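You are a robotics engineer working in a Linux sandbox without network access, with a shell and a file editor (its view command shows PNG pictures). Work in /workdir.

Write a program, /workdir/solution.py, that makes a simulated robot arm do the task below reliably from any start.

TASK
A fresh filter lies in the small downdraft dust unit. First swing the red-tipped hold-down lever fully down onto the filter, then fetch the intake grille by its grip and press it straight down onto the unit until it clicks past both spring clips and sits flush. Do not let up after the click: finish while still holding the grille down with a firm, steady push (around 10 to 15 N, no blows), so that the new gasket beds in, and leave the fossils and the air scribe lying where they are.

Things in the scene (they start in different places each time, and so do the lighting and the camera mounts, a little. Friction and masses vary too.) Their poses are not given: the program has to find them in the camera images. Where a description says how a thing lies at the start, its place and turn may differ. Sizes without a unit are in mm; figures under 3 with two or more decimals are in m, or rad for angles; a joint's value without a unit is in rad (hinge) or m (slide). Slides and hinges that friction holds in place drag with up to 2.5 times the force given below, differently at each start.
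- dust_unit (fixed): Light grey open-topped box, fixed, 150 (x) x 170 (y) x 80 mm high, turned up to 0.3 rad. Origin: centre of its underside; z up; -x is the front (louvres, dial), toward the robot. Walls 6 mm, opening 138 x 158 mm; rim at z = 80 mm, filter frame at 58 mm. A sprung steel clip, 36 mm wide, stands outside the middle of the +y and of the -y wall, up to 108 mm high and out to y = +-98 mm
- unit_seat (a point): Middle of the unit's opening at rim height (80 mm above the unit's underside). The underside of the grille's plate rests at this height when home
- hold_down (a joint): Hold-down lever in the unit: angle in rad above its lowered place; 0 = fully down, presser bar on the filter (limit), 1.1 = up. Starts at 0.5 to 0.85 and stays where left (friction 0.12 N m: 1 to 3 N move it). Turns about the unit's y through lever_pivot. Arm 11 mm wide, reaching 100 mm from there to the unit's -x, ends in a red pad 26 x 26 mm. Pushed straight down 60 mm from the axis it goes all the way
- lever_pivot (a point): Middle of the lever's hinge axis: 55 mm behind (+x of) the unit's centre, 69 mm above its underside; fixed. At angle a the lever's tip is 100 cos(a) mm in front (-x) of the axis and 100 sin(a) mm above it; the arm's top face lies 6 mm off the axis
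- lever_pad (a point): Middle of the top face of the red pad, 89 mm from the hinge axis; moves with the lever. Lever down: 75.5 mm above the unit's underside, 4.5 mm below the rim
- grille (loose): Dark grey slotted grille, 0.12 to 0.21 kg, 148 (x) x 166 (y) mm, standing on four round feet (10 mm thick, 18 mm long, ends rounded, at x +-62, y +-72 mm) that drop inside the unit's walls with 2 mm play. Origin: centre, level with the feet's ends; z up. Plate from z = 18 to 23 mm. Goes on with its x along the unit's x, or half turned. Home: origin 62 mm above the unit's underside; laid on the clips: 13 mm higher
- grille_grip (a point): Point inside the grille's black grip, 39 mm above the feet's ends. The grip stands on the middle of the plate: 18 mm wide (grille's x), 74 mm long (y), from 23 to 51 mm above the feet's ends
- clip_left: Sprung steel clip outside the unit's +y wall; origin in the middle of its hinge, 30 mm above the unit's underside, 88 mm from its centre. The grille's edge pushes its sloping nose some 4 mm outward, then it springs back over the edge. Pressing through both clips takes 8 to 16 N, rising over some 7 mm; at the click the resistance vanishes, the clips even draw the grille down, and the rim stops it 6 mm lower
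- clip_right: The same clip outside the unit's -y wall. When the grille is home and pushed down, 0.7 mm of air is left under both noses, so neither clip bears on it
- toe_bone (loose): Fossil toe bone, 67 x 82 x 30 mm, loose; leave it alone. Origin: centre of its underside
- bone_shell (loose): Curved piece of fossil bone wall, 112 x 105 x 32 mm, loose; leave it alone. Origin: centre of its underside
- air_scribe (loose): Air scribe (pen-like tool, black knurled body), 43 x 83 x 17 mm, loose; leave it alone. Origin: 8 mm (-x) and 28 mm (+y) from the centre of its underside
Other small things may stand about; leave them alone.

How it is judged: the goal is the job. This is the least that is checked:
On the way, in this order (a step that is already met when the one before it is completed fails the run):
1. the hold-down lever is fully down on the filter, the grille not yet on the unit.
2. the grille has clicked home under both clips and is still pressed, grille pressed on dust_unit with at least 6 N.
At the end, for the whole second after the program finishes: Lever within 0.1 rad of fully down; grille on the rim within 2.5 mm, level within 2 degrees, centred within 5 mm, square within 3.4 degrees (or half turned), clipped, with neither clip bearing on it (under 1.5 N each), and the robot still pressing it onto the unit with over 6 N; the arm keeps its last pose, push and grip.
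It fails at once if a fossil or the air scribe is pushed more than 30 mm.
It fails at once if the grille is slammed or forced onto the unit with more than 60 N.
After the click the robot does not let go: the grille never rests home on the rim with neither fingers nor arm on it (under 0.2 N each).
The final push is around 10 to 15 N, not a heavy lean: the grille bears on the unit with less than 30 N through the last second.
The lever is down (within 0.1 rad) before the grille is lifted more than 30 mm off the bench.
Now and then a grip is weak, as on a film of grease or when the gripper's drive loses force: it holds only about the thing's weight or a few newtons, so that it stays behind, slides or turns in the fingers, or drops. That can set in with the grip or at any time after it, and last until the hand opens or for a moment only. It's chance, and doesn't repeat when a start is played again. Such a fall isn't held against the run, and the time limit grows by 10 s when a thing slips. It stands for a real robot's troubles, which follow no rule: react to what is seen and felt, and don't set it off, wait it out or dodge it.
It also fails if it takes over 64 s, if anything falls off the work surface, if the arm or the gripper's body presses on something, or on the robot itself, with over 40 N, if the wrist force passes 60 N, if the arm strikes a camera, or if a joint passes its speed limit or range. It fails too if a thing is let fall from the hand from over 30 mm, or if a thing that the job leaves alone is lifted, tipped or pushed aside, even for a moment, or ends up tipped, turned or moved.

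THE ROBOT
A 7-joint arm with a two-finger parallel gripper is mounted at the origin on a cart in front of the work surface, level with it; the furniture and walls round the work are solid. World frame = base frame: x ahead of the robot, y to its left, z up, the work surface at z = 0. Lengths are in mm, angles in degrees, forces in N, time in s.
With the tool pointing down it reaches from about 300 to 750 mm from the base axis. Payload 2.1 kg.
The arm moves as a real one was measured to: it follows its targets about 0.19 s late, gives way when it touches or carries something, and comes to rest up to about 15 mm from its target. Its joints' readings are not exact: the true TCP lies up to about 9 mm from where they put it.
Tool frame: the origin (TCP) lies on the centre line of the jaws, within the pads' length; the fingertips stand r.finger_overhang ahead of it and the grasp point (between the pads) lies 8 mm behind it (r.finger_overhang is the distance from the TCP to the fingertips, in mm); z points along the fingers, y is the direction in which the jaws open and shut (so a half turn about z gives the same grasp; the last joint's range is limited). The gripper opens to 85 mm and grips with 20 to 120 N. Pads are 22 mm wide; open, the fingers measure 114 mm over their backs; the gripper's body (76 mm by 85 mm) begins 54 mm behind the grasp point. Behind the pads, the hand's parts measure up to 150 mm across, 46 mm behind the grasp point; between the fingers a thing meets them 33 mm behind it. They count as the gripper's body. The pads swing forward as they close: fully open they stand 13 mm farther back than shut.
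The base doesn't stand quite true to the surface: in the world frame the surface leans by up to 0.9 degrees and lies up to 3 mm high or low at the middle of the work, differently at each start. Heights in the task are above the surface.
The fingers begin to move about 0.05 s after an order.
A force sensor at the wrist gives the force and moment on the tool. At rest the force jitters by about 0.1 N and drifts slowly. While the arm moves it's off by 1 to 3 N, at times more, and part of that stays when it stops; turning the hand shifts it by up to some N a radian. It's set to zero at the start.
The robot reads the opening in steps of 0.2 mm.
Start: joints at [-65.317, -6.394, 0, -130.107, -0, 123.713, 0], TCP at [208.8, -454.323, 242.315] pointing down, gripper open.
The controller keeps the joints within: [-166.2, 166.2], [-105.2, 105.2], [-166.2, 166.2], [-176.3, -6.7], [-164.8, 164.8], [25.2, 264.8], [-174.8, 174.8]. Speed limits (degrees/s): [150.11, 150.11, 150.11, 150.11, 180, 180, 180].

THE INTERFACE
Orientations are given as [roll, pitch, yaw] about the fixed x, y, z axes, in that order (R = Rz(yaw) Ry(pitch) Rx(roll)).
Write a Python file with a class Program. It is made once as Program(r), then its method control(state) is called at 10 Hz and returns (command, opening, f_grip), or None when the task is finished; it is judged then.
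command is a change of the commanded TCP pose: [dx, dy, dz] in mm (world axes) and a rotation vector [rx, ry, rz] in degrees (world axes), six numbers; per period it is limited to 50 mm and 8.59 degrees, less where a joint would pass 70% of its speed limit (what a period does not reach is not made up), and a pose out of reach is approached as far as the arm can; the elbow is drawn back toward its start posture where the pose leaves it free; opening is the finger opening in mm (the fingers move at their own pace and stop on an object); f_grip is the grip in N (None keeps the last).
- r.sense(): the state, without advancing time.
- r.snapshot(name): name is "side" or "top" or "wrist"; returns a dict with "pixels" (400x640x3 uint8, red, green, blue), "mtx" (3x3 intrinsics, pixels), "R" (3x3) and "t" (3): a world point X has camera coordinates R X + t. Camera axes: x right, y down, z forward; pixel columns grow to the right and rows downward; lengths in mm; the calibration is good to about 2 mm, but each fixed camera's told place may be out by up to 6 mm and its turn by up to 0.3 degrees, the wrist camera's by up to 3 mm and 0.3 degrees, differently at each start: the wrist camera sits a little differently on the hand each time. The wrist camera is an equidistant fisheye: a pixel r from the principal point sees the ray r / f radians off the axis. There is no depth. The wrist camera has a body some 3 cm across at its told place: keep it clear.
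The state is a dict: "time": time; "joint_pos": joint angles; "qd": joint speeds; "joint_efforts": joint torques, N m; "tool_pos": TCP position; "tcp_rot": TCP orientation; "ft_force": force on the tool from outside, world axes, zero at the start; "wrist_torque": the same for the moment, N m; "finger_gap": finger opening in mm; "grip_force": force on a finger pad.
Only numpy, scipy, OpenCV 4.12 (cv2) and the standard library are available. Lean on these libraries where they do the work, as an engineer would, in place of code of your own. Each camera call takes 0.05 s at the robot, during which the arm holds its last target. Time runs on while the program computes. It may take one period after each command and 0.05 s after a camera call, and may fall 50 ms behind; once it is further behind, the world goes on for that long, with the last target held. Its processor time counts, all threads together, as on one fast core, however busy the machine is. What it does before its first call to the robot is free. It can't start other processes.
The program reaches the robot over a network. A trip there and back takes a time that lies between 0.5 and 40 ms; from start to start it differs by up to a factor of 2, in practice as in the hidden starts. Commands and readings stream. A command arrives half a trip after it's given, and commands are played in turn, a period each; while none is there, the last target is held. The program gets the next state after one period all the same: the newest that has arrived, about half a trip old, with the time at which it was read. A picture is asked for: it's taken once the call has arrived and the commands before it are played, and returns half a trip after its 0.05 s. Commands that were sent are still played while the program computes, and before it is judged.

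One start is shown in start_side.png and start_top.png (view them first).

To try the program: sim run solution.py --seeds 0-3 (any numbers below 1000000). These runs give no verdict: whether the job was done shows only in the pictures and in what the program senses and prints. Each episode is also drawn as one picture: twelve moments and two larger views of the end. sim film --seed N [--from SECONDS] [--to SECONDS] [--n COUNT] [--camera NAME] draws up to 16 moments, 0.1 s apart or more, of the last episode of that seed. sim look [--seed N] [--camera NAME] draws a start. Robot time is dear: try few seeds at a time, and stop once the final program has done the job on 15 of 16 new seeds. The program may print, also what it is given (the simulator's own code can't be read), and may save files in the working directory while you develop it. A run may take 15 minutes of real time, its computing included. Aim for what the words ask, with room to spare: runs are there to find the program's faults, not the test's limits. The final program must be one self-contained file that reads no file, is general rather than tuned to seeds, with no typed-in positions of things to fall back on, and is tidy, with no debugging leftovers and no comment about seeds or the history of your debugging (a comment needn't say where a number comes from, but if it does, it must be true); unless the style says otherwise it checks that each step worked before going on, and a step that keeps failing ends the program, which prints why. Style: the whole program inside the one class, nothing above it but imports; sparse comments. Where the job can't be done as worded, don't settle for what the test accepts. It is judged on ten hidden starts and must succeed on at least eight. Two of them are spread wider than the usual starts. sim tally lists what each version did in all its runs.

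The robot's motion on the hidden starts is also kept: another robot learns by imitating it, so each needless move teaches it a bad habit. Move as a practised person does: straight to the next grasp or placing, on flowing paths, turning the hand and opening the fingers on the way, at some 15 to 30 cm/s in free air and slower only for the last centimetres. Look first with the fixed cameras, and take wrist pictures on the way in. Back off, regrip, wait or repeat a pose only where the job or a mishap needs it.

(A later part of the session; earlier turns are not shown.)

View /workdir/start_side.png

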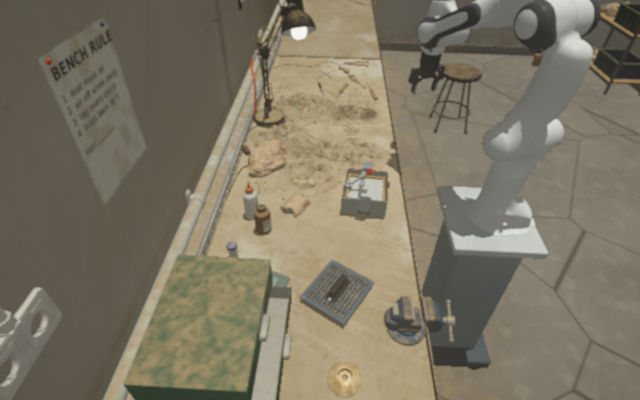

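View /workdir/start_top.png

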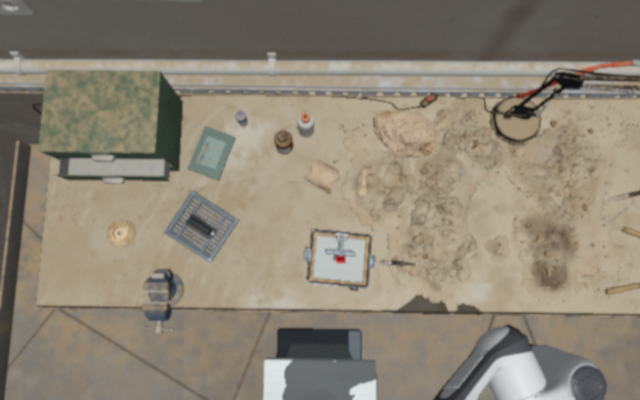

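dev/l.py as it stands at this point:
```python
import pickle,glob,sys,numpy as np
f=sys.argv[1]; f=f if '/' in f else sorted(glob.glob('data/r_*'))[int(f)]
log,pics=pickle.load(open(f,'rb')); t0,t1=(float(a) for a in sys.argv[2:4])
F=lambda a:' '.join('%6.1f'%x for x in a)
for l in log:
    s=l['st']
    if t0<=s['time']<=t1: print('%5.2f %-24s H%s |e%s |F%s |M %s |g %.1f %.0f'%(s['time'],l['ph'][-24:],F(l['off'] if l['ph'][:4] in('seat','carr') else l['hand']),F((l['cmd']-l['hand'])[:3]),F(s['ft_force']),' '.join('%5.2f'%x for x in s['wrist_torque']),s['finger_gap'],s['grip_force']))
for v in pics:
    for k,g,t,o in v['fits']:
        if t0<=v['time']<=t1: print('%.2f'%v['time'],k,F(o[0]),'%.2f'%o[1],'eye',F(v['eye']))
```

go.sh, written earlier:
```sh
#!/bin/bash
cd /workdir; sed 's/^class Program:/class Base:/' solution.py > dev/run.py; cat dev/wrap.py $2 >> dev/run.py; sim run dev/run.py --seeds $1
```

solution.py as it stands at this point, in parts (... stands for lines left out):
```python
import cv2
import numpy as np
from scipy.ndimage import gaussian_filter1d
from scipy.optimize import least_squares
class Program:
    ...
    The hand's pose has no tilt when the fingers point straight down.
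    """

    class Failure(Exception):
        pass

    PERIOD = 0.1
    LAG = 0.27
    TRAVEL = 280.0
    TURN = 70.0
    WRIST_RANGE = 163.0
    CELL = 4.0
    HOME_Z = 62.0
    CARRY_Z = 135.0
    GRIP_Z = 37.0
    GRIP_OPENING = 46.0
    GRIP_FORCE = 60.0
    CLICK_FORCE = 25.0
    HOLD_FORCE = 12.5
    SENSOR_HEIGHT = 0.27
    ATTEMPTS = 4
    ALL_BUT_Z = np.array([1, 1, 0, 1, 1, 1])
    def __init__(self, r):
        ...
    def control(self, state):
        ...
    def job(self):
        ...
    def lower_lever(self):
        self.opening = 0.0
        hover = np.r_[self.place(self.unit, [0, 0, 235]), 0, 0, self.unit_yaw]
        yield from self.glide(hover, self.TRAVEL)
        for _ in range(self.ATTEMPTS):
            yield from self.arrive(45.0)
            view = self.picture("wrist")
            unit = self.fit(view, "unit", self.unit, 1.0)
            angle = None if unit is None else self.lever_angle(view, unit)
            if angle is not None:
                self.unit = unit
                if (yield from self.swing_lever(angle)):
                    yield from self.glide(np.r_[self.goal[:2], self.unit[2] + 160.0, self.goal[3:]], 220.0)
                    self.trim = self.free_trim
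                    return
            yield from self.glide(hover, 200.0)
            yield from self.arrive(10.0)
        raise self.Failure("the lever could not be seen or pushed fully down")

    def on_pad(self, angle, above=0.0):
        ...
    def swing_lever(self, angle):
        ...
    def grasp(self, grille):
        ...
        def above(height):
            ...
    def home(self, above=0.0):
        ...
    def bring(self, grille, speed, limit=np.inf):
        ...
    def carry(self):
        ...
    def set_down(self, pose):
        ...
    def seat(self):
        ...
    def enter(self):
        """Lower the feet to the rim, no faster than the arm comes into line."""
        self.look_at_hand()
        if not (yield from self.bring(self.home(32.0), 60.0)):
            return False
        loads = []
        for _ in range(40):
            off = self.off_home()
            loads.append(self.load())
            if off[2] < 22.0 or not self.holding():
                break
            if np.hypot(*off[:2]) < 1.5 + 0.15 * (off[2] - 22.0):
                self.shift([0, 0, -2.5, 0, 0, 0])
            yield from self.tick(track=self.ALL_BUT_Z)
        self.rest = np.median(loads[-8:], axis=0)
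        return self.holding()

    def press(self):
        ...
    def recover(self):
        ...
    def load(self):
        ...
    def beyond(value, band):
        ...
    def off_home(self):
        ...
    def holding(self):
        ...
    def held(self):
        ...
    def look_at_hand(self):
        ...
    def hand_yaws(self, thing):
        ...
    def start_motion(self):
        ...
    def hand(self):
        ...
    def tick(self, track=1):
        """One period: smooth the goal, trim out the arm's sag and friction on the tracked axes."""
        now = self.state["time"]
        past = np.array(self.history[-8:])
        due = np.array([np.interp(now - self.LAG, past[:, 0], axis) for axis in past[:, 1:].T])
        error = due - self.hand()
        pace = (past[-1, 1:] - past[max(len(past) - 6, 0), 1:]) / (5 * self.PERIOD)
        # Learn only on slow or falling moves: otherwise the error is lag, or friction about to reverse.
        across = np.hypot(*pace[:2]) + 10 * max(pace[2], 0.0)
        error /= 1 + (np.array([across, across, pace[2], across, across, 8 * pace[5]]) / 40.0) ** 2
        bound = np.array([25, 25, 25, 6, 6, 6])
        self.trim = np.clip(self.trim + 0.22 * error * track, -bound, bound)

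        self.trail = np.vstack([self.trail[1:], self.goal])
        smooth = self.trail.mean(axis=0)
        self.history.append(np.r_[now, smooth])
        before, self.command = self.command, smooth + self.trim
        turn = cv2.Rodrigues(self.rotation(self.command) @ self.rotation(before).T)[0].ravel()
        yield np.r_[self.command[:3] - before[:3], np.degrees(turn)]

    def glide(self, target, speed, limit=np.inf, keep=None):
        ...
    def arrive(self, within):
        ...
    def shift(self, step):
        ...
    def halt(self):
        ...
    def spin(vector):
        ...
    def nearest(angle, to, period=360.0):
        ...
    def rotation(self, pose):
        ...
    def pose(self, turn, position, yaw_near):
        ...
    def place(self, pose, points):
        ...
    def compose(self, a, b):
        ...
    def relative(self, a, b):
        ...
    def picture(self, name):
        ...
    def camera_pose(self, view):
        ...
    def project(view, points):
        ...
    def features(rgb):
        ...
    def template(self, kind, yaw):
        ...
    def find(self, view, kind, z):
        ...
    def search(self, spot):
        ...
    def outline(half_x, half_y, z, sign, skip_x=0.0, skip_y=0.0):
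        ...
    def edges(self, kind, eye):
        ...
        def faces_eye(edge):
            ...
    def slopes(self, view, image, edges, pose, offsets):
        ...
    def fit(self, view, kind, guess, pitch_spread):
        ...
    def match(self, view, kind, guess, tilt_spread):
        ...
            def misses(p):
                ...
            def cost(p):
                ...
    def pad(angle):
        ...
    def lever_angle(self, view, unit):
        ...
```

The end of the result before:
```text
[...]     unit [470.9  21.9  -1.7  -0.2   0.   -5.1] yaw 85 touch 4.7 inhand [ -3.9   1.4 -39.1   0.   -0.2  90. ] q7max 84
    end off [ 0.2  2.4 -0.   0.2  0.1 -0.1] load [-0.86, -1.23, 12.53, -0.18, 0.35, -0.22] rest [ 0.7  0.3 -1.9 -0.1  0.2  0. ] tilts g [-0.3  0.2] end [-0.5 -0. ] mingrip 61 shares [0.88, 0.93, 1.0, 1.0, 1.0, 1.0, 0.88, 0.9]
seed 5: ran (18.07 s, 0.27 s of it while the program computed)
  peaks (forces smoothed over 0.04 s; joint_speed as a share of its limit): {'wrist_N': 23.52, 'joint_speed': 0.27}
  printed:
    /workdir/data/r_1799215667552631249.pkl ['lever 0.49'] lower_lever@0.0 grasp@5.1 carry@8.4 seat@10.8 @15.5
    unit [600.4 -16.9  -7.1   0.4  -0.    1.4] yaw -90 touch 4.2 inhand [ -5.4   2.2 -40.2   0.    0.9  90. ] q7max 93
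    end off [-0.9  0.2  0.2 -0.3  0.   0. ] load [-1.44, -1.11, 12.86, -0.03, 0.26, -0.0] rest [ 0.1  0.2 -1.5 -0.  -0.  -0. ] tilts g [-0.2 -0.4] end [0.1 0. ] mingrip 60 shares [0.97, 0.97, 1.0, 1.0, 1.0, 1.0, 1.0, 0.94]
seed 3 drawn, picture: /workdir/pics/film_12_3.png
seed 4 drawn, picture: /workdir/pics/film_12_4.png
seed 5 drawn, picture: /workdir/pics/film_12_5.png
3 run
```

```bash
cd /workdir; python3 dev/l.py data/r_1799215667821649796.pkl 7.5 16.7;  python3 dev/l.py data/r_1799215666943607783.pkl 11 16
```

View /workdir/pics/film_12_4.png

```text
 7.54 grasp/glide              H 514.8  450.2   93.8   -0.3    1.0   54.3 |e  13.8    5.9  -23.1 |F   1.1    0.1    0.4 |M -0.02  0.02  0.01 |g 46.0 0
 7.64 grasp/glide              H 516.9  449.3   85.6   -0.4    0.9   54.2 |e  13.6    7.0  -22.1 |F   0.7    1.0    0.5 |M -0.02  0.03  0.01 |g 46.0 0
 7.80 grasp/glide              H 520.4  449.1   73.7   -0.6    0.7   54.0 |e  11.5    7.5  -16.5 |F   1.5   -0.2   -0.6 |M -0.02  0.03  0.01 |g 46.0 0
 7.90 grasp/glide              H 522.1  449.4   68.0   -0.6    0.6   54.0 |e  10.5    7.3  -16.6 |F   1.4    0.8    0.1 |M -0.01  0.03  0.01 |g 46.0 0
 8.00 grasp/glide              H 523.9  449.7   62.6   -0.7    0.4   53.9 |e   8.7    7.4  -16.1 |F   0.5    1.0    0.2 |M -0.00  0.03  0.01 |g 46.0 0
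 8.10 grasp/glide              H 525.3  449.9   57.0   -0.7    0.3   53.9 |e   7.1    7.4  -15.4 |F   0.6   -0.6   -0.5 |M -0.01  0.02  0.01 |g 46.0 0
 8.20 grasp                    H 526.1  450.1   51.4   -0.7    0.1   53.9 |e   6.0    7.4  -13.3 |F   1.0   -0.7   -0.2 |M -0.01  0.03  0.01 |g 46.0 0
 8.30 grasp                    H 526.5  450.3   46.0   -0.7   -0.0   54.0 |e   5.2    7.3  -10.3 |F   1.0    0.6    0.4 |M -0.01  0.04  0.01 |g 46.0 0
 8.40 grasp                    H 526.5  450.5   41.3   -0.8   -0.1   54.1 |e   4.8    7.2   -6.6 |F   0.0    0.2   -0.4 |M -0.01  0.05  0.01 |g 46.0 0
 8.50 grasp                    H 526.6  450.6   37.7   -0.8   -0.2   54.3 |e   4.8    7.1   -3.0 |F  -0.2    0.1   -0.3 |M -0.01  0.05  0.01 |g 46.0 0
 8.60 grasp                    H 526.6  450.7   35.4   -0.8   -0.2   54.4 |e   4.8    7.0   -0.7 |F   0.5   -0.2   -0.6 |M -0.02  0.04  0.01 |g 40.2 0
 8.70 grasp                    H 526.8  450.8   34.7   -0.7   -0.3   54.5 |e   4.5    7.0   -0.0 |F   0.3   -0.7    2.8 |M -0.14  0.15  0.00 |g 25.3 2
 8.80 carry/bring/glide        H -16.6 -431.4  -62.5    0.4    0.4  -30.2 |e   3.4    6.1    2.6 |F   1.0    0.3   -0.3 |M  0.00  0.07 -0.00 |g 17.0 61
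 8.95 carry/bring/glide        H -16.6 -431.4  -62.6    0.4    0.4  -30.2 |e   3.4    6.1    9.1 |F   0.3   -0.5    1.3 |M -0.20  0.18 -0.00 |g 17.0 61
 9.05 carry/bring/glide        H -16.7 -431.6  -62.5    0.3    0.4  -30.2 |e   3.8    6.1   18.8 |F   0.2   -0.2   -0.2 |M -0.15  0.09  0.00 |g 17.0 61
 9.15 carry/bring/glide        H -17.0 -432.0  -62.1    0.3    0.4  -30.2 |e   4.1    5.9   31.4 |F   0.7   -0.2   -1.8 |M -0.04  0.07  0.01 |g 17.0 61
 9.25 carry/bring/glide        H -18.5 -433.6  -60.2    0.1    0.5  -30.2 |e   2.7    1.1   42.4 |F   1.1   -0.5   -2.9 |M -0.04  0.08  0.01 |g 17.0 61
 9.35 carry/bring/glide        H -21.5 -436.5  -54.8   -0.3    0.9  -30.2 |e  -0.9   -8.3   49.9 |F   0.9    0.3   -2.0 |M -0.01  0.06  0.01 |g 17.0 61
 9.45 carry/bring/glide        H -24.2 -438.0  -44.9   -0.5    1.3  -30.1 |e  -4.6  -20.1   53.0 |F   0.8    0.6   -2.8 |M -0.01  0.09  0.01 |g 17.0 61
 9.55 carry/bring/glide        H -26.8 -437.0  -31.5   -0.6    1.5  -29.7 |e  -8.8  -33.0   52.4 |F   1.4    0.8   -1.2 |M  0.02  0.09  0.02 |g 17.0 61
 9.65 carry/bring/glide        H -29.8 -432.9  -16.4   -0.5    1.8  -29.2 |e -13.1  -43.0   50.1 |F   1.0   -0.1   -1.4 |M  0.03  0.06  0.01 |g 17.0 61
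 9.75 carry/bring/glide        H -31.6 -424.6   -1.9   -0.4    2.0  -28.4 |e -15.8  -48.9   48.2 |F   1.0    0.8   -0.8 |M  0.05  0.07  0.02 |g 17.0 61
 9.85 carry/bring/glide        H -32.4 -412.4   11.7   -0.3    2.1  -27.5 |e -17.3  -50.9   47.3 |F   0.4   -0.8   -1.4 |M  0.02  0.10  0.01 |g 17.0 61
 9.95 carry/bring/glide        H -33.0 -397.6   24.5   -0.2    2.0  -26.5 |e -18.8  -52.7   43.8 |F   0.3   -1.0   -1.6 |M -0.01  0.10  0.01 |g 17.0 61
10.11 carry/bring/glide        H -33.3 -373.8   44.1   -0.1    1.9  -25.3 |e -19.5  -48.0   30.5 |F   0.1   -0.5   -2.2 |M -0.10  0.07  0.00 |g 17.0 61
10.21 carry/bring/glide        H -32.4 -361.5   53.2   -0.1    1.9  -24.4 |e -20.2  -57.0   24.8 |F   1.5    1.9   -1.3 |M  0.00  0.09  0.01 |g 17.0 61
10.31 carry/bring/glide        H -30.9 -347.3   59.9    0.0    1.8  -23.2 |e -20.6  -66.5   18.4 |F   0.9    0.6   -2.3 |M  0.05  0.09  0.01 |g 17.0 61
10.41 carry/bring/glide        H -29.5 -328.6   64.7    0.3    1.5  -21.9 |e -20.7  -71.6   14.0 |F   0.0    1.7   -3.1 |M  0.06  0.09  0.01 |g 17.0 61
10.51 carry/bring/glide        H -27.9 -305.3   67.7    0.6    1.1  -20.4 |e -20.4  -72.3   11.6 |F  -0.4    0.2   -3.9 |M  0.05  0.06  0.01 |g 17.0 61
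10.61 carry/bring/glide        H -26.0 -279.1   69.2    1.0    0.5  -18.8 |e -19.7  -70.2   11.0 |F   0.3   -0.3   -2.5 |M  0.00  0.06  0.01 |g 17.0 61
10.71 carry/bring/glide        H -24.8 -253.0   69.9    1.2    0.2  -17.2 |e -19.4  -67.9   11.0 |F   1.2   -0.5   -2.2 |M -0.01  0.04  0.02 |g 17.0 61
10.81 carry/bring/glide        H -23.5 -227.7   70.4    1.3   -0.0  -15.6 |e -19.2  -66.4   11.2 |F   1.4   -0.9   -3.2 |M -0.02  0.02  0.01 |g 17.0 61
10.91 carry/bring/glide        H -21.9 -203.0   70.9    1.3   -0.2  -14.0 |e -18.6  -65.5   11.2 |F   0.1   -0.2   -2.2 |M -0.02  0.03  0.01 |g 17.0 61
11.01 carry/bring/glide        H -20.1 -178.7   71.7    1.2   -0.3  -12.3 |e -17.8  -65.0   10.9 |F   0.5    1.2   -1.5 |M -0.01  0.02  0.00 |g 17.0 61
11.11 carry/bring/glide        H -18.4 -154.6   72.5    1.2   -0.4  -10.7 |e -17.0  -64.6   10.2 |F   0.5    0.3   -1.9 |M  0.00  0.02  0.01 |g 17.0 61
11.21 carry/bring/glide        H -16.6 -130.3   73.3    1.2   -0.5   -9.0 |e -16.2  -64.1    9.4 |F  -0.0   -0.0   -2.2 |M -0.02  0.03  0.01 |g 17.0 61
11.31 carry/bring/glide        H -14.8 -106.2   73.9    1.1   -0.6   -7.4 |e -15.5  -63.7    8.6 |F   0.1    0.1   -2.2 |M -0.02  0.02  0.01 |g 17.0 61
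11.41 carry/bring/glide        H -13.0  -82.2   74.2    1.0   -0.7   -5.7 |e -13.9  -57.5    5.7 |F   0.7    1.1   -2.8 |M -0.02  0.02  0.02 |g 17.0 61
11.51 carry/bring/glide        H -11.2  -58.5   74.3    0.8   -0.8   -4.1 |e -11.5  -45.8    0.6 |F   2.1    1.2   -3.1 |M -0.06  0.02  0.02 |g 17.0 61
11.61 carry/bring/glide        H  -9.4  -36.6   73.8    0.6   -0.9   -2.7 |e  -8.6  -30.0   -6.2 |F   0.1   -0.3   -2.0 |M -0.12  0.02  0.01 |g 17.0 61
11.71 seat/enter/bring/glide   H  -7.4  -19.0   72.3   -0.1   -0.8   -1.6 |e  -5.3  -12.6  -13.3 |F   0.9    0.2   -1.8 |M -0.18  0.02  0.01 |g 17.0 61
11.86 seat/enter/bring/glide   H  -4.5   -4.5   65.5   -0.2   -0.8   -0.5 |e  -1.1    1.6  -15.1 |F   0.2   -1.5   -1.7 |M -0.19  0.03  0.01 |g 17.0 61
11.96 seat/enter               H  -2.4   -2.6   60.9   -0.2   -0.6   -0.1 |e   1.2    3.3  -18.7 |F   0.8   -0.4   -1.0 |M -0.10  0.03 -0.00 |g 17.0 61
12.06 seat/enter               H  -0.7   -2.7   55.4   -0.2   -0.5    0.0 |e   2.8    2.9  -19.1 |F   0.1    0.1   -1.7 |M -0.07  0.04  0.01 |g 17.0 61
12.16 seat/enter               H   0.3   -2.9   48.4   -0.1   -0.3    0.2 |e   3.9    1.9  -16.3 |F   0.4    0.4   -1.3 |M -0.06  0.04  0.00 |g 17.0 61
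12.26 seat/enter               H   1.0   -3.4   40.7   -0.0   -0.3    0.3 |e   4.7    0.5  -11.1 |F   0.9    1.3   -2.2 |M -0.03  0.05  0.01 |g 17.0 61
12.36 seat/enter               H   1.3   -3.6   33.8    0.1   -0.3    0.4 |e   5.1   -0.6   -4.3 |F   1.1    0.2   -1.9 |M -0.03  0.04  0.01 |g 17.0 61
12.46 seat/enter               H   1.1   -3.1   28.8    0.2   -0.3    0.4 |e   5.1   -0.9    0.7 |F   0.7    0.3   -2.4 |M -0.03  0.03  0.01 |g 17.0 61
12.56 seat/enter               H   0.7   -2.2   26.2    0.2   -0.3    0.3 |e   4.7   -0.5    3.4 |F   0.7    0.3   -2.5 |M -0.04  0.03  0.01 |g 17.0 61
12.66 seat/enter               H   0.0   -1.3   25.6    0.2   -0.2    0.2 |e   4.2    0.2    1.5 |F   0.9    0.5   -2.0 |M -0.03  0.04  0.01 |g 17.0 61
12.76 seat/enter               H  -0.6   -0.5   25.8    0.2   -0.2    0.1 |e   3.5    1.0   -1.2 |F   0.5    0.4   -1.8 |M -0.06  0.04  0.00 |g 17.0 61
12.86 seat/enter               H  -1.2    0.0   25.7    0.1   -0.0    0.0 |e   2.8    1.6   -3.6 |F   0.8    0.4   -1.8 |M -0.05  0.04  0.01 |g 17.0 61
12.96 seat/enter               H  -1.2    0.2   24.7    0.0    0.1   -0.0 |e   2.7    1.9   -5.2 |F   0.6    0.2   -1.7 |M -0.05  0.04  0.01 |g 17.0 61
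13.06 seat/enter               H  -0.7    0.2   22.8   -0.0    0.1   -0.0 |e   3.0    2.0   -5.8 |F   0.5    0.1   -1.8 |M -0.05  0.06  0.01 |g 17.0 61
13.16 seat/press               H  -0.1    0.1   20.3   -0.1    0.1   -0.0 |e   3.6    1.9   -5.1 |F   1.0   -0.0   -2.4 |M -0.05  0.05  0.01 |g 17.0 61
13.26 seat/press               H   0.3    0.0   17.6   -0.1    0.1   -0.0 |e   4.1    1.8   -4.2 |F   0.8    0.7   -1.9 |M -0.04  0.04  0.02 |g 17.0 61
13.36 seat/press               H   0.5    0.1   15.1   -0.0    0.1   -0.0 |e   4.3    1.7   -3.9 |F  -0.4   -1.4   -0.1 |M -0.53  0.15  0.02 |g 17.0 61
13.46 seat/press               H   0.1    1.2   13.6   -0.0    0.1   -0.1 |e   4.1    3.1   -4.6 |F   0.9    0.1   -1.7 |M -0.07  0.05  0.01 |g 17.0 61
13.56 seat/press               H  -0.4    0.9   13.0   -0.1    0.1   -0.0 |e   3.6    3.1   -6.2 |F  -0.1   -0.9    1.0 |M -0.36  0.29  0.04 |g 17.0 61
13.66 seat/press               H  -0.5    0.9   12.9   -0.1    0.2   -0.0 |e   3.4    3.3   -8.3 |F  -0.4   -0.6    2.1 |M -0.22  0.34  0.01 |g 17.0 61
13.76 seat/press               H  -1.0    0.7   12.5   -0.1    0.3   -0.0 |e   2.7    3.4  -10.1 |F  -0.5   -0.7    2.8 |M -0.18  0.35  0.00 |g 17.0 62
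13.86 seat/press               H  -1.7    0.4   11.9   -0.1    0.4   -0.0 |e   1.8    3.2  -11.7 |F   0.1   -0.9    3.7 |M -0.23  0.35  0.01 |g 17.0 62
13.96 seat/press               H  -2.3    0.3   11.1   -0.1    0.5   -0.0 |e   0.8    3.3  -13.1 |F  -0.2   -0.8    4.8 |M -0.23  0.35  0.00 |g 17.0 62
14.06 seat/press               H  -2.6    0.3   10.3   -0.1    0.5   -0.0 |e  -0.1    3.5  -14.0 |F  -0.5   -0.5    5.9 |M -0.25  0.47 -0.05 |g 17.0 62
14.16 seat/press               H  -2.6    0.3    9.6   -0.1    0.5   -0.0 |e  -0.7    3.6  -14.9 |F  -0.5   -0.7    7.0 |M -0.27  0.52 -0.04 |g 17.0 62
14.26 seat/press               H  -2.6    0.2    9.1   -0.1    0.5   -0.0 |e  -1.3    3.7  -15.9 |F  -0.7   -0.9    7.7 |M -0.27  0.54 -0.05 |g 17.0 62
14.36 seat/press               H  -2.6    0.2    8.7   -0.1    0.5   -0.0 |e  -1.9    3.6  -17.0 |F  -0.9   -1.1    8.5 |M -0.29  0.56 -0.06 |g 17.0 62
14.46 seat/press               H  -2.5    0.2    8.2   -0.1    0.4   -0.0 |e  -2.6    3.5  -18.0 |F  -0.8   -1.3    9.0 |M -0.28  0.54 -0.05 |g 17.0 62
14.56 seat/press               H  -2.5    0.2    7.5   -0.1    0.4   -0.0 |e  -3.0    3.4  -18.7 |F  -0.1   -1.5    8.0 |M -0.17  0.34 -0.03 |g 17.0 62
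14.66 seat/press               H  -1.7    0.7    4.8   -0.1    0.3   -0.1 |e  -2.3    3.8  -18.2 |F   2.4   -1.8   -2.8 |M -0.44 -0.22  0.03 |g 17.0 61
14.76 seat/press               H   0.2    1.0    0.5   -0.0    0.1   -0.1 |e  -0.5    3.9  -15.4 |F   2.2   -0.4    0.7 |M -0.09 -0.23  0.01 |g 17.0 61
14.86 seat/press               H   0.1    0.5   -0.1   -0.1    0.1   -0.0 |e  -0.9    3.4  -14.4 |F  -1.6   -0.7   12.2 |M -0.58  1.09  0.00 |g 17.0 63
14.96 seat/press               H   0.1    0.5   -0.1   -0.1    0.1   -0.0 |e  -1.3    3.3  -14.1 |F  -1.6   -1.2   11.6 |M -0.74  0.96  0.00 |g 17.0 63
15.06 seat/press               H   0.1    0.5   -0.1   -0.1    0.1   -0.0 |e  -1.7    3.1  -13.6 |F  -1.7   -1.3   11.9 |M -0.81  0.98  0.01 |g 17.0 63
15.16 seat/press               H   0.1    0.5   -0.1   -0.1    0.1   -0.0 |e  -2.2    2.9  -13.2 |F  -1.8   -1.4   12.0 |M -0.83  1.01  0.01 |g 17.0 63
15.26 seat/press               H   0.1    0.5   -0.1   -0.1    0.1   -0.0 |e  -2.6    2.6  -12.7 |F  -1.7   -1.5   12.3 |M -0.85  1.02  0.02 |g 17.0 63
15.36 seat/press               H   0.1    0.5   -0.1   -0.1    0.1   -0.0 |e  -3.1    2.4  -12.1 |F  -1.9   -1.5   12.4 |M -0.86  1.03  0.03 |g 17.0 63
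15.46 seat/press               H   0.2    0.5   -0.1   -0.1    0.1   -0.0 |e  -3.6    2.1  -11.5 |F  -2.0   -1.5   12.6 |M -0.86  1.06  0.03 |g 17.0 63
15.56 seat/press               H   0.2    0.4   -0.1   -0.1    0.1   -0.0 |e  -4.1    1.9  -10.9 |F  -1.9   -1.6   12.7 |M -0.89  1.06  0.03 |g 17.0 63
15.66 seat/press               H   0.2    0.4   -0.1   -0.1    0.1   -0.0 |e  -4.6    1.6  -10.3 |F  -1.8   -1.6   12.5 |M -0.91  1.04  0.04 |g 17.0 63
15.76 seat/press               H   0.2    0.4   -0.1   -0.1    0.1   -0.0 |e  -5.0    1.4   -9.8 |F  -1.6   -1.5   12.2 |M -0.91  1.00  0.05 |g 17.0 63
15.86 seat/press               H   0.2    0.4   -0.1   -0.1    0.1   -0.0 |e  -5.4    1.1   -9.4 |F  -1.6   -1.5   12.0 |M -0.87  0.97 -0.01 |g 17.0 63
15.96 seat/press               H   0.1    0.5   -0.1   -0.1    0.1    0.0 |e  -5.7    1.0   -9.1 |F  -1.3   -1.2   11.5 |M -0.78  0.95 -0.08 |g 17.0 63
16.06 seat/press               H   0.1    0.5   -0.1   -0.0    0.1    0.1 |e  -6.1    0.8   -8.8 |F  -1.4   -1.2   11.4 |M -0.70  0.93 -0.15 |g 17.0 63
16.16 seat/press               H   0.1    0.5   -0.1   -0.0    0.1    0.1 |e  -6.3    0.7   -8.6 |F  -1.2   -1.0   11.3 |M -0.65  0.94 -0.21 |g 17.0 63
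16.26 seat/press               H   0.1    0.5   -0.1   -0.0    0.1    0.1 |e  -6.6    0.6   -8.5 |F  -1.2   -1.0   11.2 |M -0.61  0.93 -0.21 |g 17.0 63
16.36 seat/press               H   0.1    0.5   -0.1    0.0    0.1    0.1 |e  -6.8    0.6   -8.3 |F  -1.0   -0.9   10.9 |M -0.59  0.84 -0.21 |g 17.0 63
16.46 seat/press               H   0.2    0.5   -0.1    0.0    0.1    0.1 |e  -6.9    0.5   -8.3 |F  -0.5   -1.0   10.7 |M -0.56  0.71 -0.21 |g 17.0 63
16.56                          H 472.2   24.0   99.4   -0.6   -0.0   84.7 |e  -6.9    0.5   -8.3 |F  -0.1   -0.9   10.6 |M -0.54  0.61 -0.21 |g 17.0 63
7.64 grille  524.7  450.8   -4.6   -0.3    0.2  144.5 1.00 eye  471.5  392.2  217.3
8.80 grille  525.8  450.2   -4.1   -0.6   -0.3  144.7 1.00 eye  479.5  394.5  167.0
9.95 grille  539.1  414.1   84.2   -0.2   -2.0  148.5 1.00 eye  491.6  354.3  253.7
11.71 grille  480.0   40.8  132.5   -0.1    0.8  173.3 0.88 eye  470.5  -29.9  303.7
16.56 grille  470.5   19.8   60.3   -0.5   -0.0  174.8 0.90 eye  460.7  -48.8  231.4
11.02 carry/bring/glide        H  26.3   75.2   74.7   -0.9    0.6    2.0 |e  -4.1  -55.6    5.8 |F   0.0   -0.2   -1.8 |M  0.06 -0.05  0.00 |g 17.0 60
11.12 carry/bring/glide        H  20.4   52.6   74.6   -0.8    0.7    1.4 |e  -3.1  -44.0    0.8 |F   0.4    0.4   -3.1 |M  0.03 -0.05  0.00 |g 17.0 60
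11.22 carry/bring/glide        H  14.8   31.6   73.8   -0.7    0.7    0.8 |e  -2.2  -28.1   -5.9 |F  -0.2   -0.4   -0.5 |M -0.04 -0.05  0.01 |g 17.0 60
11.32 seat/enter/bring/glide   H  10.2   15.3   71.6   -0.2    0.6    0.3 |e  -0.9  -11.0  -13.0 |F  -0.8   -1.0   -2.4 |M -0.08 -0.06  0.01 |g 17.0 60
11.47 seat/enter/bring/glide   H   4.1    2.5   66.5   -0.1    0.5   -0.0 |e   2.4    2.8  -16.5 |F  -0.7   -0.8   -2.4 |M -0.07 -0.02  0.01 |g 17.0 60
11.57 seat/enter               H   2.5    1.5   62.4   -0.0    0.3   -0.1 |e   3.6    4.0  -20.5 |F  -0.3   -0.0   -1.5 |M -0.00 -0.03 -0.00 |g 17.0 60
11.68 seat/enter               H   2.1    2.3   56.2   -0.1    0.2   -0.0 |e   4.1    3.0  -19.9 |F  -0.1   -0.4   -1.7 |M  0.04 -0.04  0.00 |g 17.0 60
11.78 seat/enter               H   1.8    3.4   48.0   -0.1    0.2    0.1 |e   4.4    1.2  -15.8 |F  -0.4   -0.4   -2.5 |M  0.05 -0.04 -0.00 |g 17.0 60
11.88 seat/enter               H   1.5    4.1   39.6   -0.2    0.3    0.2 |e   4.6   -0.4   -7.3 |F   0.5    0.5   -2.4 |M  0.06 -0.03 -0.00 |g 17.0 60
11.97 seat/enter               H   1.2    4.2   32.6   -0.2    0.3    0.1 |e   4.7   -1.3   -0.3 |F   0.0    0.4   -3.2 |M  0.07 -0.04 -0.00 |g 17.0 60
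12.07 seat/enter               H   0.9    3.4   28.3   -0.2    0.4    0.1 |e   4.7   -1.3    3.9 |F   0.0   -0.3   -3.0 |M  0.07 -0.03 -0.01 |g 17.0 60
12.18 seat/enter               H   0.9    2.2   27.0   -0.2    0.4    0.0 |e   4.3   -0.6    5.2 |F   0.1    0.0   -2.3 |M  0.05 -0.05 -0.01 |g 17.0 60
12.28 seat/enter               H   1.1    0.8   27.1   -0.1    0.2   -0.0 |e   3.8    0.5    2.6 |F  -0.1   -0.0   -1.8 |M  0.04 -0.04 -0.00 |g 17.0 60
12.38 seat/enter               H   1.2   -0.3   27.2   -0.1    0.2   -0.1 |e   3.2    1.6    0.0 |F  -0.2    0.1   -2.2 |M  0.04 -0.04  0.01 |g 17.0 60
12.47 seat/enter               H   1.3   -0.9   27.0   -0.0    0.0   -0.1 |e   2.6    2.3   -2.3 |F  -0.0   -0.2   -2.1 |M  0.03 -0.04  0.01 |g 17.0 60
12.57 seat/enter               H   1.1   -0.9   26.2   -0.0   -0.1   -0.1 |e   2.6    2.6   -4.0 |F   0.1    0.1   -2.2 |M  0.03 -0.04  0.00 |g 17.0 60
12.68 seat/enter               H   0.5   -0.5   24.6    0.0   -0.1   -0.0 |e   3.2    2.4   -4.9 |F   0.1    0.2   -2.1 |M  0.04 -0.02  0.00 |g 17.0 60
12.78 seat/enter               H  -0.1    0.0   22.3    0.1   -0.1   -0.0 |e   3.9    2.1   -5.1 |F   0.1   -0.1   -2.2 |M  0.04 -0.02 -0.00 |g 17.0 60
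12.88 seat/press               H  -0.5    0.4   19.7    0.1   -0.1    0.0 |e   4.6    1.8   -4.3 |F  -0.0    0.0   -2.1 |M  0.04 -0.03 -0.00 |g 17.0 60
12.97 seat/press               H  -0.4    0.3   17.3    0.1   -0.2    0.0 |e   4.6    1.8   -3.6 |F   0.8   -1.5   -0.7 |M -0.40 -0.11 -0.01 |g 17.0 60
13.07 seat/press               H  -0.3   -0.8   15.5    0.0   -0.2   -0.1 |e   4.3    2.8   -3.4 |F   0.3   -1.8   -0.8 |M -0.30 -0.08 -0.01 |g 17.0 60
13.18 seat/press               H  -0.2   -1.6   14.0    0.0   -0.2   -0.1 |e   4.1    3.9   -4.1 |F   0.4   -1.5   -1.2 |M -0.30 -0.08 -0.00 |g 17.0 60
13.28 seat/press               H   0.1   -1.7   13.4    0.1   -0.3   -0.1 |e   3.8    4.1   -5.7 |F  -0.9   -1.5    0.6 |M -0.24  0.17  0.00 |g 17.0 60
13.38 seat/press               H   0.3   -1.6   13.2    0.1   -0.3   -0.1 |e   3.5    4.3   -7.7 |F  -0.3   -1.3    1.7 |M -0.24  0.12  0.02 |g 17.0 61
13.47 seat/press               H   0.7   -1.4   12.9    0.1   -0.4   -0.1 |e   3.0    4.3   -9.6 |F  -0.3   -1.2    2.3 |M -0.22  0.12  0.00 |g 17.0 61
13.57 seat/press               H   1.2   -1.1   12.3    0.1   -0.4   -0.0 |e   2.4    4.1  -11.3 |F  -0.7   -1.2    2.8 |M -0.26  0.14 -0.01 |g 17.0 61
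13.68 seat/press               H   1.3   -1.0   11.7    0.1   -0.5   -0.0 |e   2.0    4.0  -12.8 |F  -1.0   -1.5    4.5 |M -0.29  0.27 -0.03 |g 17.0 61
13.78 seat/press               H   1.3   -1.0   11.1    0.1   -0.4   -0.1 |e   1.6    4.0  -13.9 |F  -1.2   -1.7    5.6 |M -0.32  0.33 -0.02 |g 17.0 61
13.88 seat/press               H   1.3   -0.9   10.4    0.1   -0.4   -0.1 |e   1.2    4.0  -14.9 |F  -1.5   -1.9    6.3 |M -0.33  0.38 -0.03 |g 17.0 61
13.97 seat/press               H   1.3   -0.9    9.8    0.2   -0.4   -0.1 |e   0.7    4.0  -15.8 |F  -1.7   -1.5    7.2 |M -0.34  0.41 -0.02 |g 17.0 61
14.07 seat/press               H   1.3   -0.9    9.3    0.2   -0.4   -0.1 |e   0.1    4.0  -16.8 |F  -2.0   -1.6    8.0 |M -0.35  0.45 -0.02 |g 17.0 61
14.18 seat/press               H   1.3   -0.8    8.9    0.2   -0.4   -0.1 |e  -0.3    3.9  -17.9 |F  -1.6   -1.8    8.5 |M -0.37  0.47 -0.02 |g 17.0 62
14.28 seat/press               H   1.3   -0.8    8.5    0.2   -0.4   -0.1 |e  -0.8    3.9  -18.8 |F  -1.8   -1.7    9.1 |M -0.39  0.49 -0.01 |g 17.0 62
14.38 seat/press               H   1.2   -0.7    8.1    0.2   -0.4   -0.1 |e  -1.3    3.8  -19.8 |F  -1.8   -1.7    9.6 |M -0.40  0.48 -0.01 |g 17.0 62
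14.47 seat/press               H   1.2   -0.5    7.0    0.2   -0.4   -0.1 |e  -1.4    3.7  -20.9 |F   0.1   -1.5    4.0 |M -0.46 -0.02 -0.04 |g 17.0 61
14.57 seat/press               H  -1.2    0.7   -0.2    0.3    0.0    0.0 |e   0.1    3.4  -12.2 |F -32.8    2.3  110.8 |M  0.80  6.69 -0.16 |g 17.0 82
14.68 seat/press               H   0.3    0.7    0.3    0.3   -0.2    0.1 |e  -1.2    2.7  -14.1 |F  -0.3   -1.9    4.3 |M -0.26 -0.16 -0.03 |g 17.0 61
14.78 seat/press               H   0.4    0.7    0.2    0.3   -0.3    0.1 |e  -2.1    2.7  -13.6 |F  -4.5   -1.2   11.7 |M -0.15  0.80 -0.03 |g 17.0 62
14.88 seat/press               H   0.4    0.7    0.2    0.3   -0.3    0.1 |e  -2.9    2.6  -13.0 |F  -4.9   -1.2   12.4 |M -0.17  0.93 -0.02 |g 17.0 62
14.97 seat/press               H   0.5    0.7    0.2    0.3   -0.3    0.1 |e  -3.7    2.6  -12.5 |F  -4.4   -1.1   12.1 |M -0.19  0.86 -0.02 |g 17.0 62
15.07 seat/press               H   0.5    0.8    0.2    0.3   -0.4    0.1 |e  -4.5    2.4  -12.1 |F  -3.5   -1.4   11.6 |M -0.21  0.79 -0.01 |g 17.0 62
15.18 seat/press               H   0.6    0.8    0.2    0.3   -0.5    0.1 |e  -4.9    2.3  -11.8 |F  -2.6   -1.3   11.3 |M -0.25  0.72  0.00 |g 17.0 62
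15.28 seat/press               H   0.6    0.8    0.2    0.3   -0.6    0.1 |e  -5.2    2.3  -11.6 |F  -2.1   -1.2   11.0 |M -0.25  0.66  0.01 |g 17.0 62
15.38 seat/press               H   0.6    0.8    0.2    0.3   -0.6    0.1 |e  -5.4    2.2  -11.5 |F  -1.6   -1.1   10.8 |M -0.25  0.63 -0.01 |g 17.0 62
15.47 seat/press               H   0.6    0.8    0.2    0.3   -0.6    0.1 |e  -5.6    2.2  -11.4 |F  -1.4   -1.1   10.6 |M -0.24  0.59 -0.02 |g 17.0 62
15.57 seat/press               H   0.6    0.8    0.2    0.3   -0.6    0.1 |e  -5.6    2.1  -11.4 |F  -1.3   -1.1   10.4 |M -0.24  0.56 -0.02 |g 17.0 62
15.68 seat/press               H   0.6    0.8    0.2    0.3   -0.6    0.1 |e  -5.7    2.1  -11.4 |F  -1.2   -1.0   10.4 |M -0.23  0.56 -0.05 |g 17.0 62
15.78                          H 518.0  -42.7   92.1   -1.3   -0.9  -78.1 |e  -5.7    2.1  -11.4 |F  -1.2   -1.0   10.4 |M -0.23  0.56 -0.06 |g 17.0 62
15.93                          H 518.0  -42.7   92.1   -1.3   -0.9  -78.1 |e  -5.7    2.1  -11.4 |F  -1.2   -1.0   10.4 |M -0.24  0.55 -0.07 |g 17.0 62
11.32 grille  525.7  -24.5  126.6   -0.8    0.5   12.1 1.00 eye  514.1   52.3  291.7
15.78 grille  519.4  -40.2   55.6   -0.2   -0.7   11.9 0.85 eye  505.0   34.5  221.4
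```

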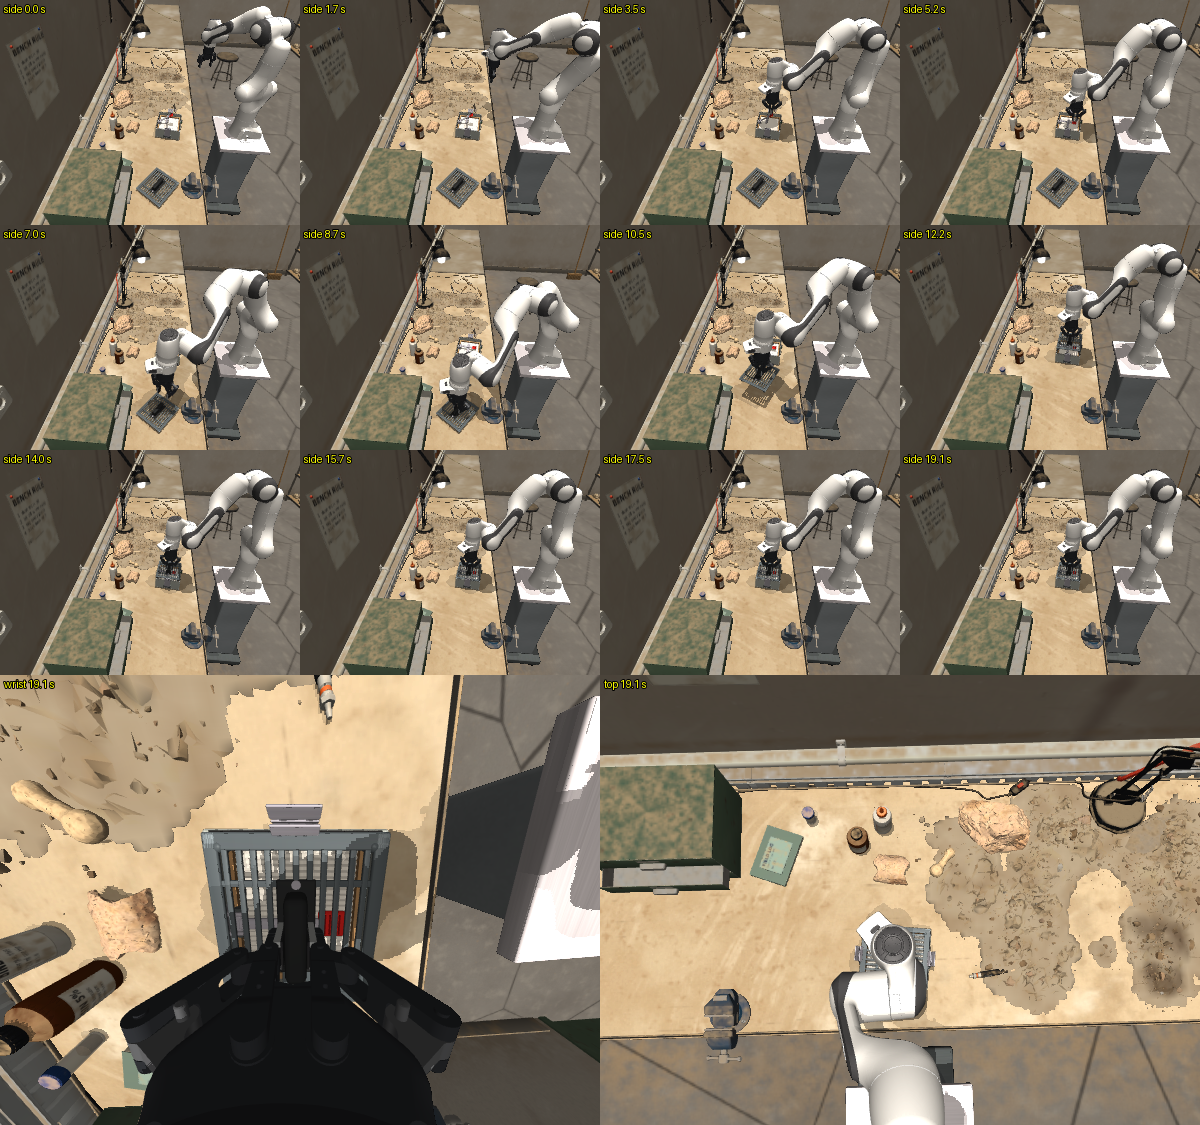

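```bash
cd /workdir; python3 - <<'E'
exec(open('dev/ed.py').read())
rep("LAG = 0.27","LAG = 0.3")
rep("pace = (past[-1, 1:] - past[max(len(past) - 6, 0), 1:]) / (5 * self.PERIOD)","pace = (past[-1, 1:] - past[0, 1:]) / (7 * self.PERIOD)")
rep("1.5 + 0.15 * (off[2] - 22.0)","1.8 + 0.3 * (off[2] - 22.0)")
rep("[0, 0, 235]","[0, 0, 245]")
rep("arrive(45.0)","arrive(32.0)")
save()
E
dev/go.sh 6-13 | grep -v drawn
```

```text
seed 6: ran (16.22 s, 0.28 s of it while the program computed)
  peaks (forces smoothed over 0.04 s; joint_speed as a share of its limit): {'wrist_N': 23.19, 'joint_speed': 0.26}
  printed:
    /workdir/data/r_1799215759310512960.pkl ['lever 0.84'] lower_lever@0.0 grasp@5.4 carry@8.7 seat@11.1 @14.9
    unit [507.8  -0.9   1.5  -0.6  -0.1   4.6] yaw -85 touch 0.6 inhand [ -1.4   1.5 -36.5  -0.    1.   90.1] q7max 121
    end off [-0.3  0.8  0.1  0.4 -0.   0.1] load [-1.49, -1.19, 13.37, 0.18, 0.39, -0.02] rest [ 0.2 -0.2 -1.1  0.1  0.  -0. ] tilts g [-0.2 -0. ] end [-0.2 -0. ] mingrip 61 shares [0.98, 1.0, 1.0, 1.0, 1.0, 1.0, 1.0, 0.9]
seed 7: ran (16.91 s, 0.28 s of it while the program computed)
  peaks (forces smoothed over 0.04 s; joint_speed as a share of its limit): {'wrist_N': 27.79, 'joint_speed': 0.28}
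  printed:
    /workdir/data/r_1799215761304640751.pkl ['lever 0.56'] lower_lever@0.0 grasp@5.3 carry@8.6 seat@11.0 @15.6
    unit [516.6  53.6  -1.3  -0.1  -0.   -0.3] yaw -90 touch 1.2 inhand [ -2.4   0.8 -36.7   0.    0.2  90.6] q7max 99
    end off [ 0.2  0.  -0.5  0.3 -0.4 -0.1] load [-1.05, -1.13, 12.66, -0.15, 0.07, 0.01] rest [-0.1  0.1 -1.6 -0.  -0.1 -0. ] tilts g [-0.4 -1. ] end [ 0.2 -0.4] mingrip 60 shares [0.93, 1.0, 1.0, 1.0, 1.0, 1.0, 1.0, 0.94]
seed 8: ran (15.52 s, 0.28 s of it while the program computed)
  peaks (forces smoothed over 0.04 s; joint_speed as a share of its limit): {'wrist_N': 26.64, 'joint_speed': 0.23}
  printed:
    /workdir/data/r_1799215765693702052.pkl ['lever 0.79'] lower_lever@0.0 grasp@5.4 carry@8.5 seat@10.7 @14.2
    unit [457.4  54.6  -2.7  -0.4  -0.2  18.7] yaw -70 touch 2.2 inhand [ -2.5  -0.1 -37.1   0.    0.5  90. ] q7max 95
    end off [-0.7  0.9  0.1 -0.  -0.1  0.1] load [-1.58, -1.12, 13.2, 0.06, 0.4, 0.09] rest [ 0.1  0.3 -1.2 -0.   0.  -0. ] tilts g [-0.2 -0.1] end [-0.4 -0.3] mingrip 61 shares [0.86, 0.91, 1.0, 1.0, 1.0, 1.0, 0.98, 0.98]
seed 9: ran (16.98 s, 0.28 s of it while the program computed)
  peaks (forces smoothed over 0.04 s; joint_speed as a share of its limit): {'wrist_N': 25.19, 'joint_speed': 0.23}
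  printed:
    /workdir/data/r_1799215768172861396.pkl ['lever 0.73'] lower_lever@0.0 grasp@5.6 carry@8.7 seat@11.0 @15.6
    unit [529.9  64.6  -3.3  -0.8  -0.3  18.5] yaw -70 touch 1.8 inhand [ -1.    2.1 -37.5  -0.    0.1  90.1] q7max 102
    end off [-0.6  0.5  0.1  0.3  0.4  0.2] load [-1.29, -1.2, 12.48, -0.13, -0.04, 0.05] rest [-0.2 -0.4 -2.   0.2 -0.1 -0. ] tilts g [-0.1 -0.1] end [-0.7  0.2] mingrip 60 shares [0.96, 1.0, 1.0, 1.0, 1.0, 1.0, 1.0, 0.85]
seed 10: ran (16.08 s, 0.28 s of it while the program computed)
  peaks (forces smoothed over 0.04 s; joint_speed as a share of its limit): {'wrist_N': 26.13, 'joint_speed': 0.29}
  printed:
    /workdir/data/r_1799215781403237115.pkl ['lever 0.66'] lower_lever@0.0 grasp@5.2 carry@8.6 seat@11.1 @14.7
    unit [538.2 -16.4  -4.1  -0.1   0.   -3.1] yaw -95 touch 5.0 inhand [ -0.7  -1.2 -40.9   0.    0.4  89.9] q7max 130
    end off [-0.3  0.1  0.4 -0.  -0.   0. ] load [-1.52, -1.3, 12.48, -0.22, 0.28, -0.19] rest [ 0.2  0.2 -2.1 -0.   0.  -0. ] tilts g [0.1 0. ] end [-0.1 -0. ] mingrip 60 shares [0.93, 0.98, 1.0, 1.0, 1.0, 1.0, 1.0, 0.92]
seed 11: ran (17.33 s, 0.3 s of it while the program computed)
  peaks (forces smoothed over 0.04 s; joint_speed as a share of its limit): {'wrist_N': 19.86, 'joint_speed': 0.29}
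  printed:
    /workdir/data/r_1799215787890868144.pkl ['lever 0.49'] lower_lever@0.0 grasp@5.0 carry@8.7 seat@11.5 @16.0
    unit [570.5 -56.6  -7.5  -0.5   0.1  -7.2] yaw -95 touch 3.4 inhand [ -0.6   2.4 -38.5   0.    0.1  89.8] q7max 156
    end off [ 0.1  0.2  0.4 -0.6 -0.4 -0.1] load [-1.12, -1.0, 12.69, 0.04, 0.21, -0.26] rest [-0.1 -0.  -1.3 -0.  -0.1 -0. ] tilts g [-0.1  0. ] end [-1.1 -0.2] mingrip 60 shares [0.9, 0.97, 1.0, 1.0, 1.0, 1.0, 1.0, 0.85]
seed 12: ran (20.12 s, 0.28 s of it while the program computed)
  peaks (forces smoothed over 0.04 s; joint_speed as a share of its limit): {'wrist_N': 26.82, 'joint_speed': 0.29}
  printed:
    /workdir/data/r_1799215790575289808.pkl ['lever 0.5700000000000001'] lower_lever@0.0 grasp@5.3 carry@9.1 seat@12.0 @18.8
    unit [549.9 -11.9  -0.7  -1.    0.1  -2.1] yaw -95 touch 0.1 inhand [  0.5   0.8 -36.2  -0.   -0.4  89.8] q7max 151
    end off [ 0.1  0.7 -0.3  0.3 -0.7  0.3] load [-0.21, -0.91, 12.39, -0.01, 0.09, -0.15] rest [-0.2  0.1 -1.9 -0.1 -0.1  0. ] tilts g [-0.5  0.2] end [-0.8 -0.7] mingrip 59 shares [0.95, 1.0, 1.0, 1.0, 1.0, 1.0, 1.0, 0.92]
seed 13: ran (17.28 s, 0.28 s of it while the program computed)
  peaks (forces smoothed over 0.04 s; joint_speed as a share of its limit): {'wrist_N': 29.36, 'joint_speed': 0.27}
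  printed:
    /workdir/data/r_1799215791142640254.pkl ['lever 0.5'] lower_lever@0.0 grasp@5.3 carry@8.4 seat@10.7 @15.9
    unit [589.   61.9  -2.3  -0.5  -0.    0.6] yaw -90 touch 1.4 inhand [ -2.5   2.6 -40.    0.    0.5  89.9] q7max 101
    end off [ 0.9  0.2  0.1  0.1 -0.1 -0. ] load [-1.41, -1.1, 12.55, -0.16, 0.26, -0.08] rest [ 0.3  0.3 -1.9 -0.1  0.1 -0. ] tilts g [-0.3 -0.2] end [-0.4 -0.1] mingrip 60 shares [0.95, 1.0, 1.0, 0.98, 1.0, 1.0, 1.0, 0.9]
8 run
```

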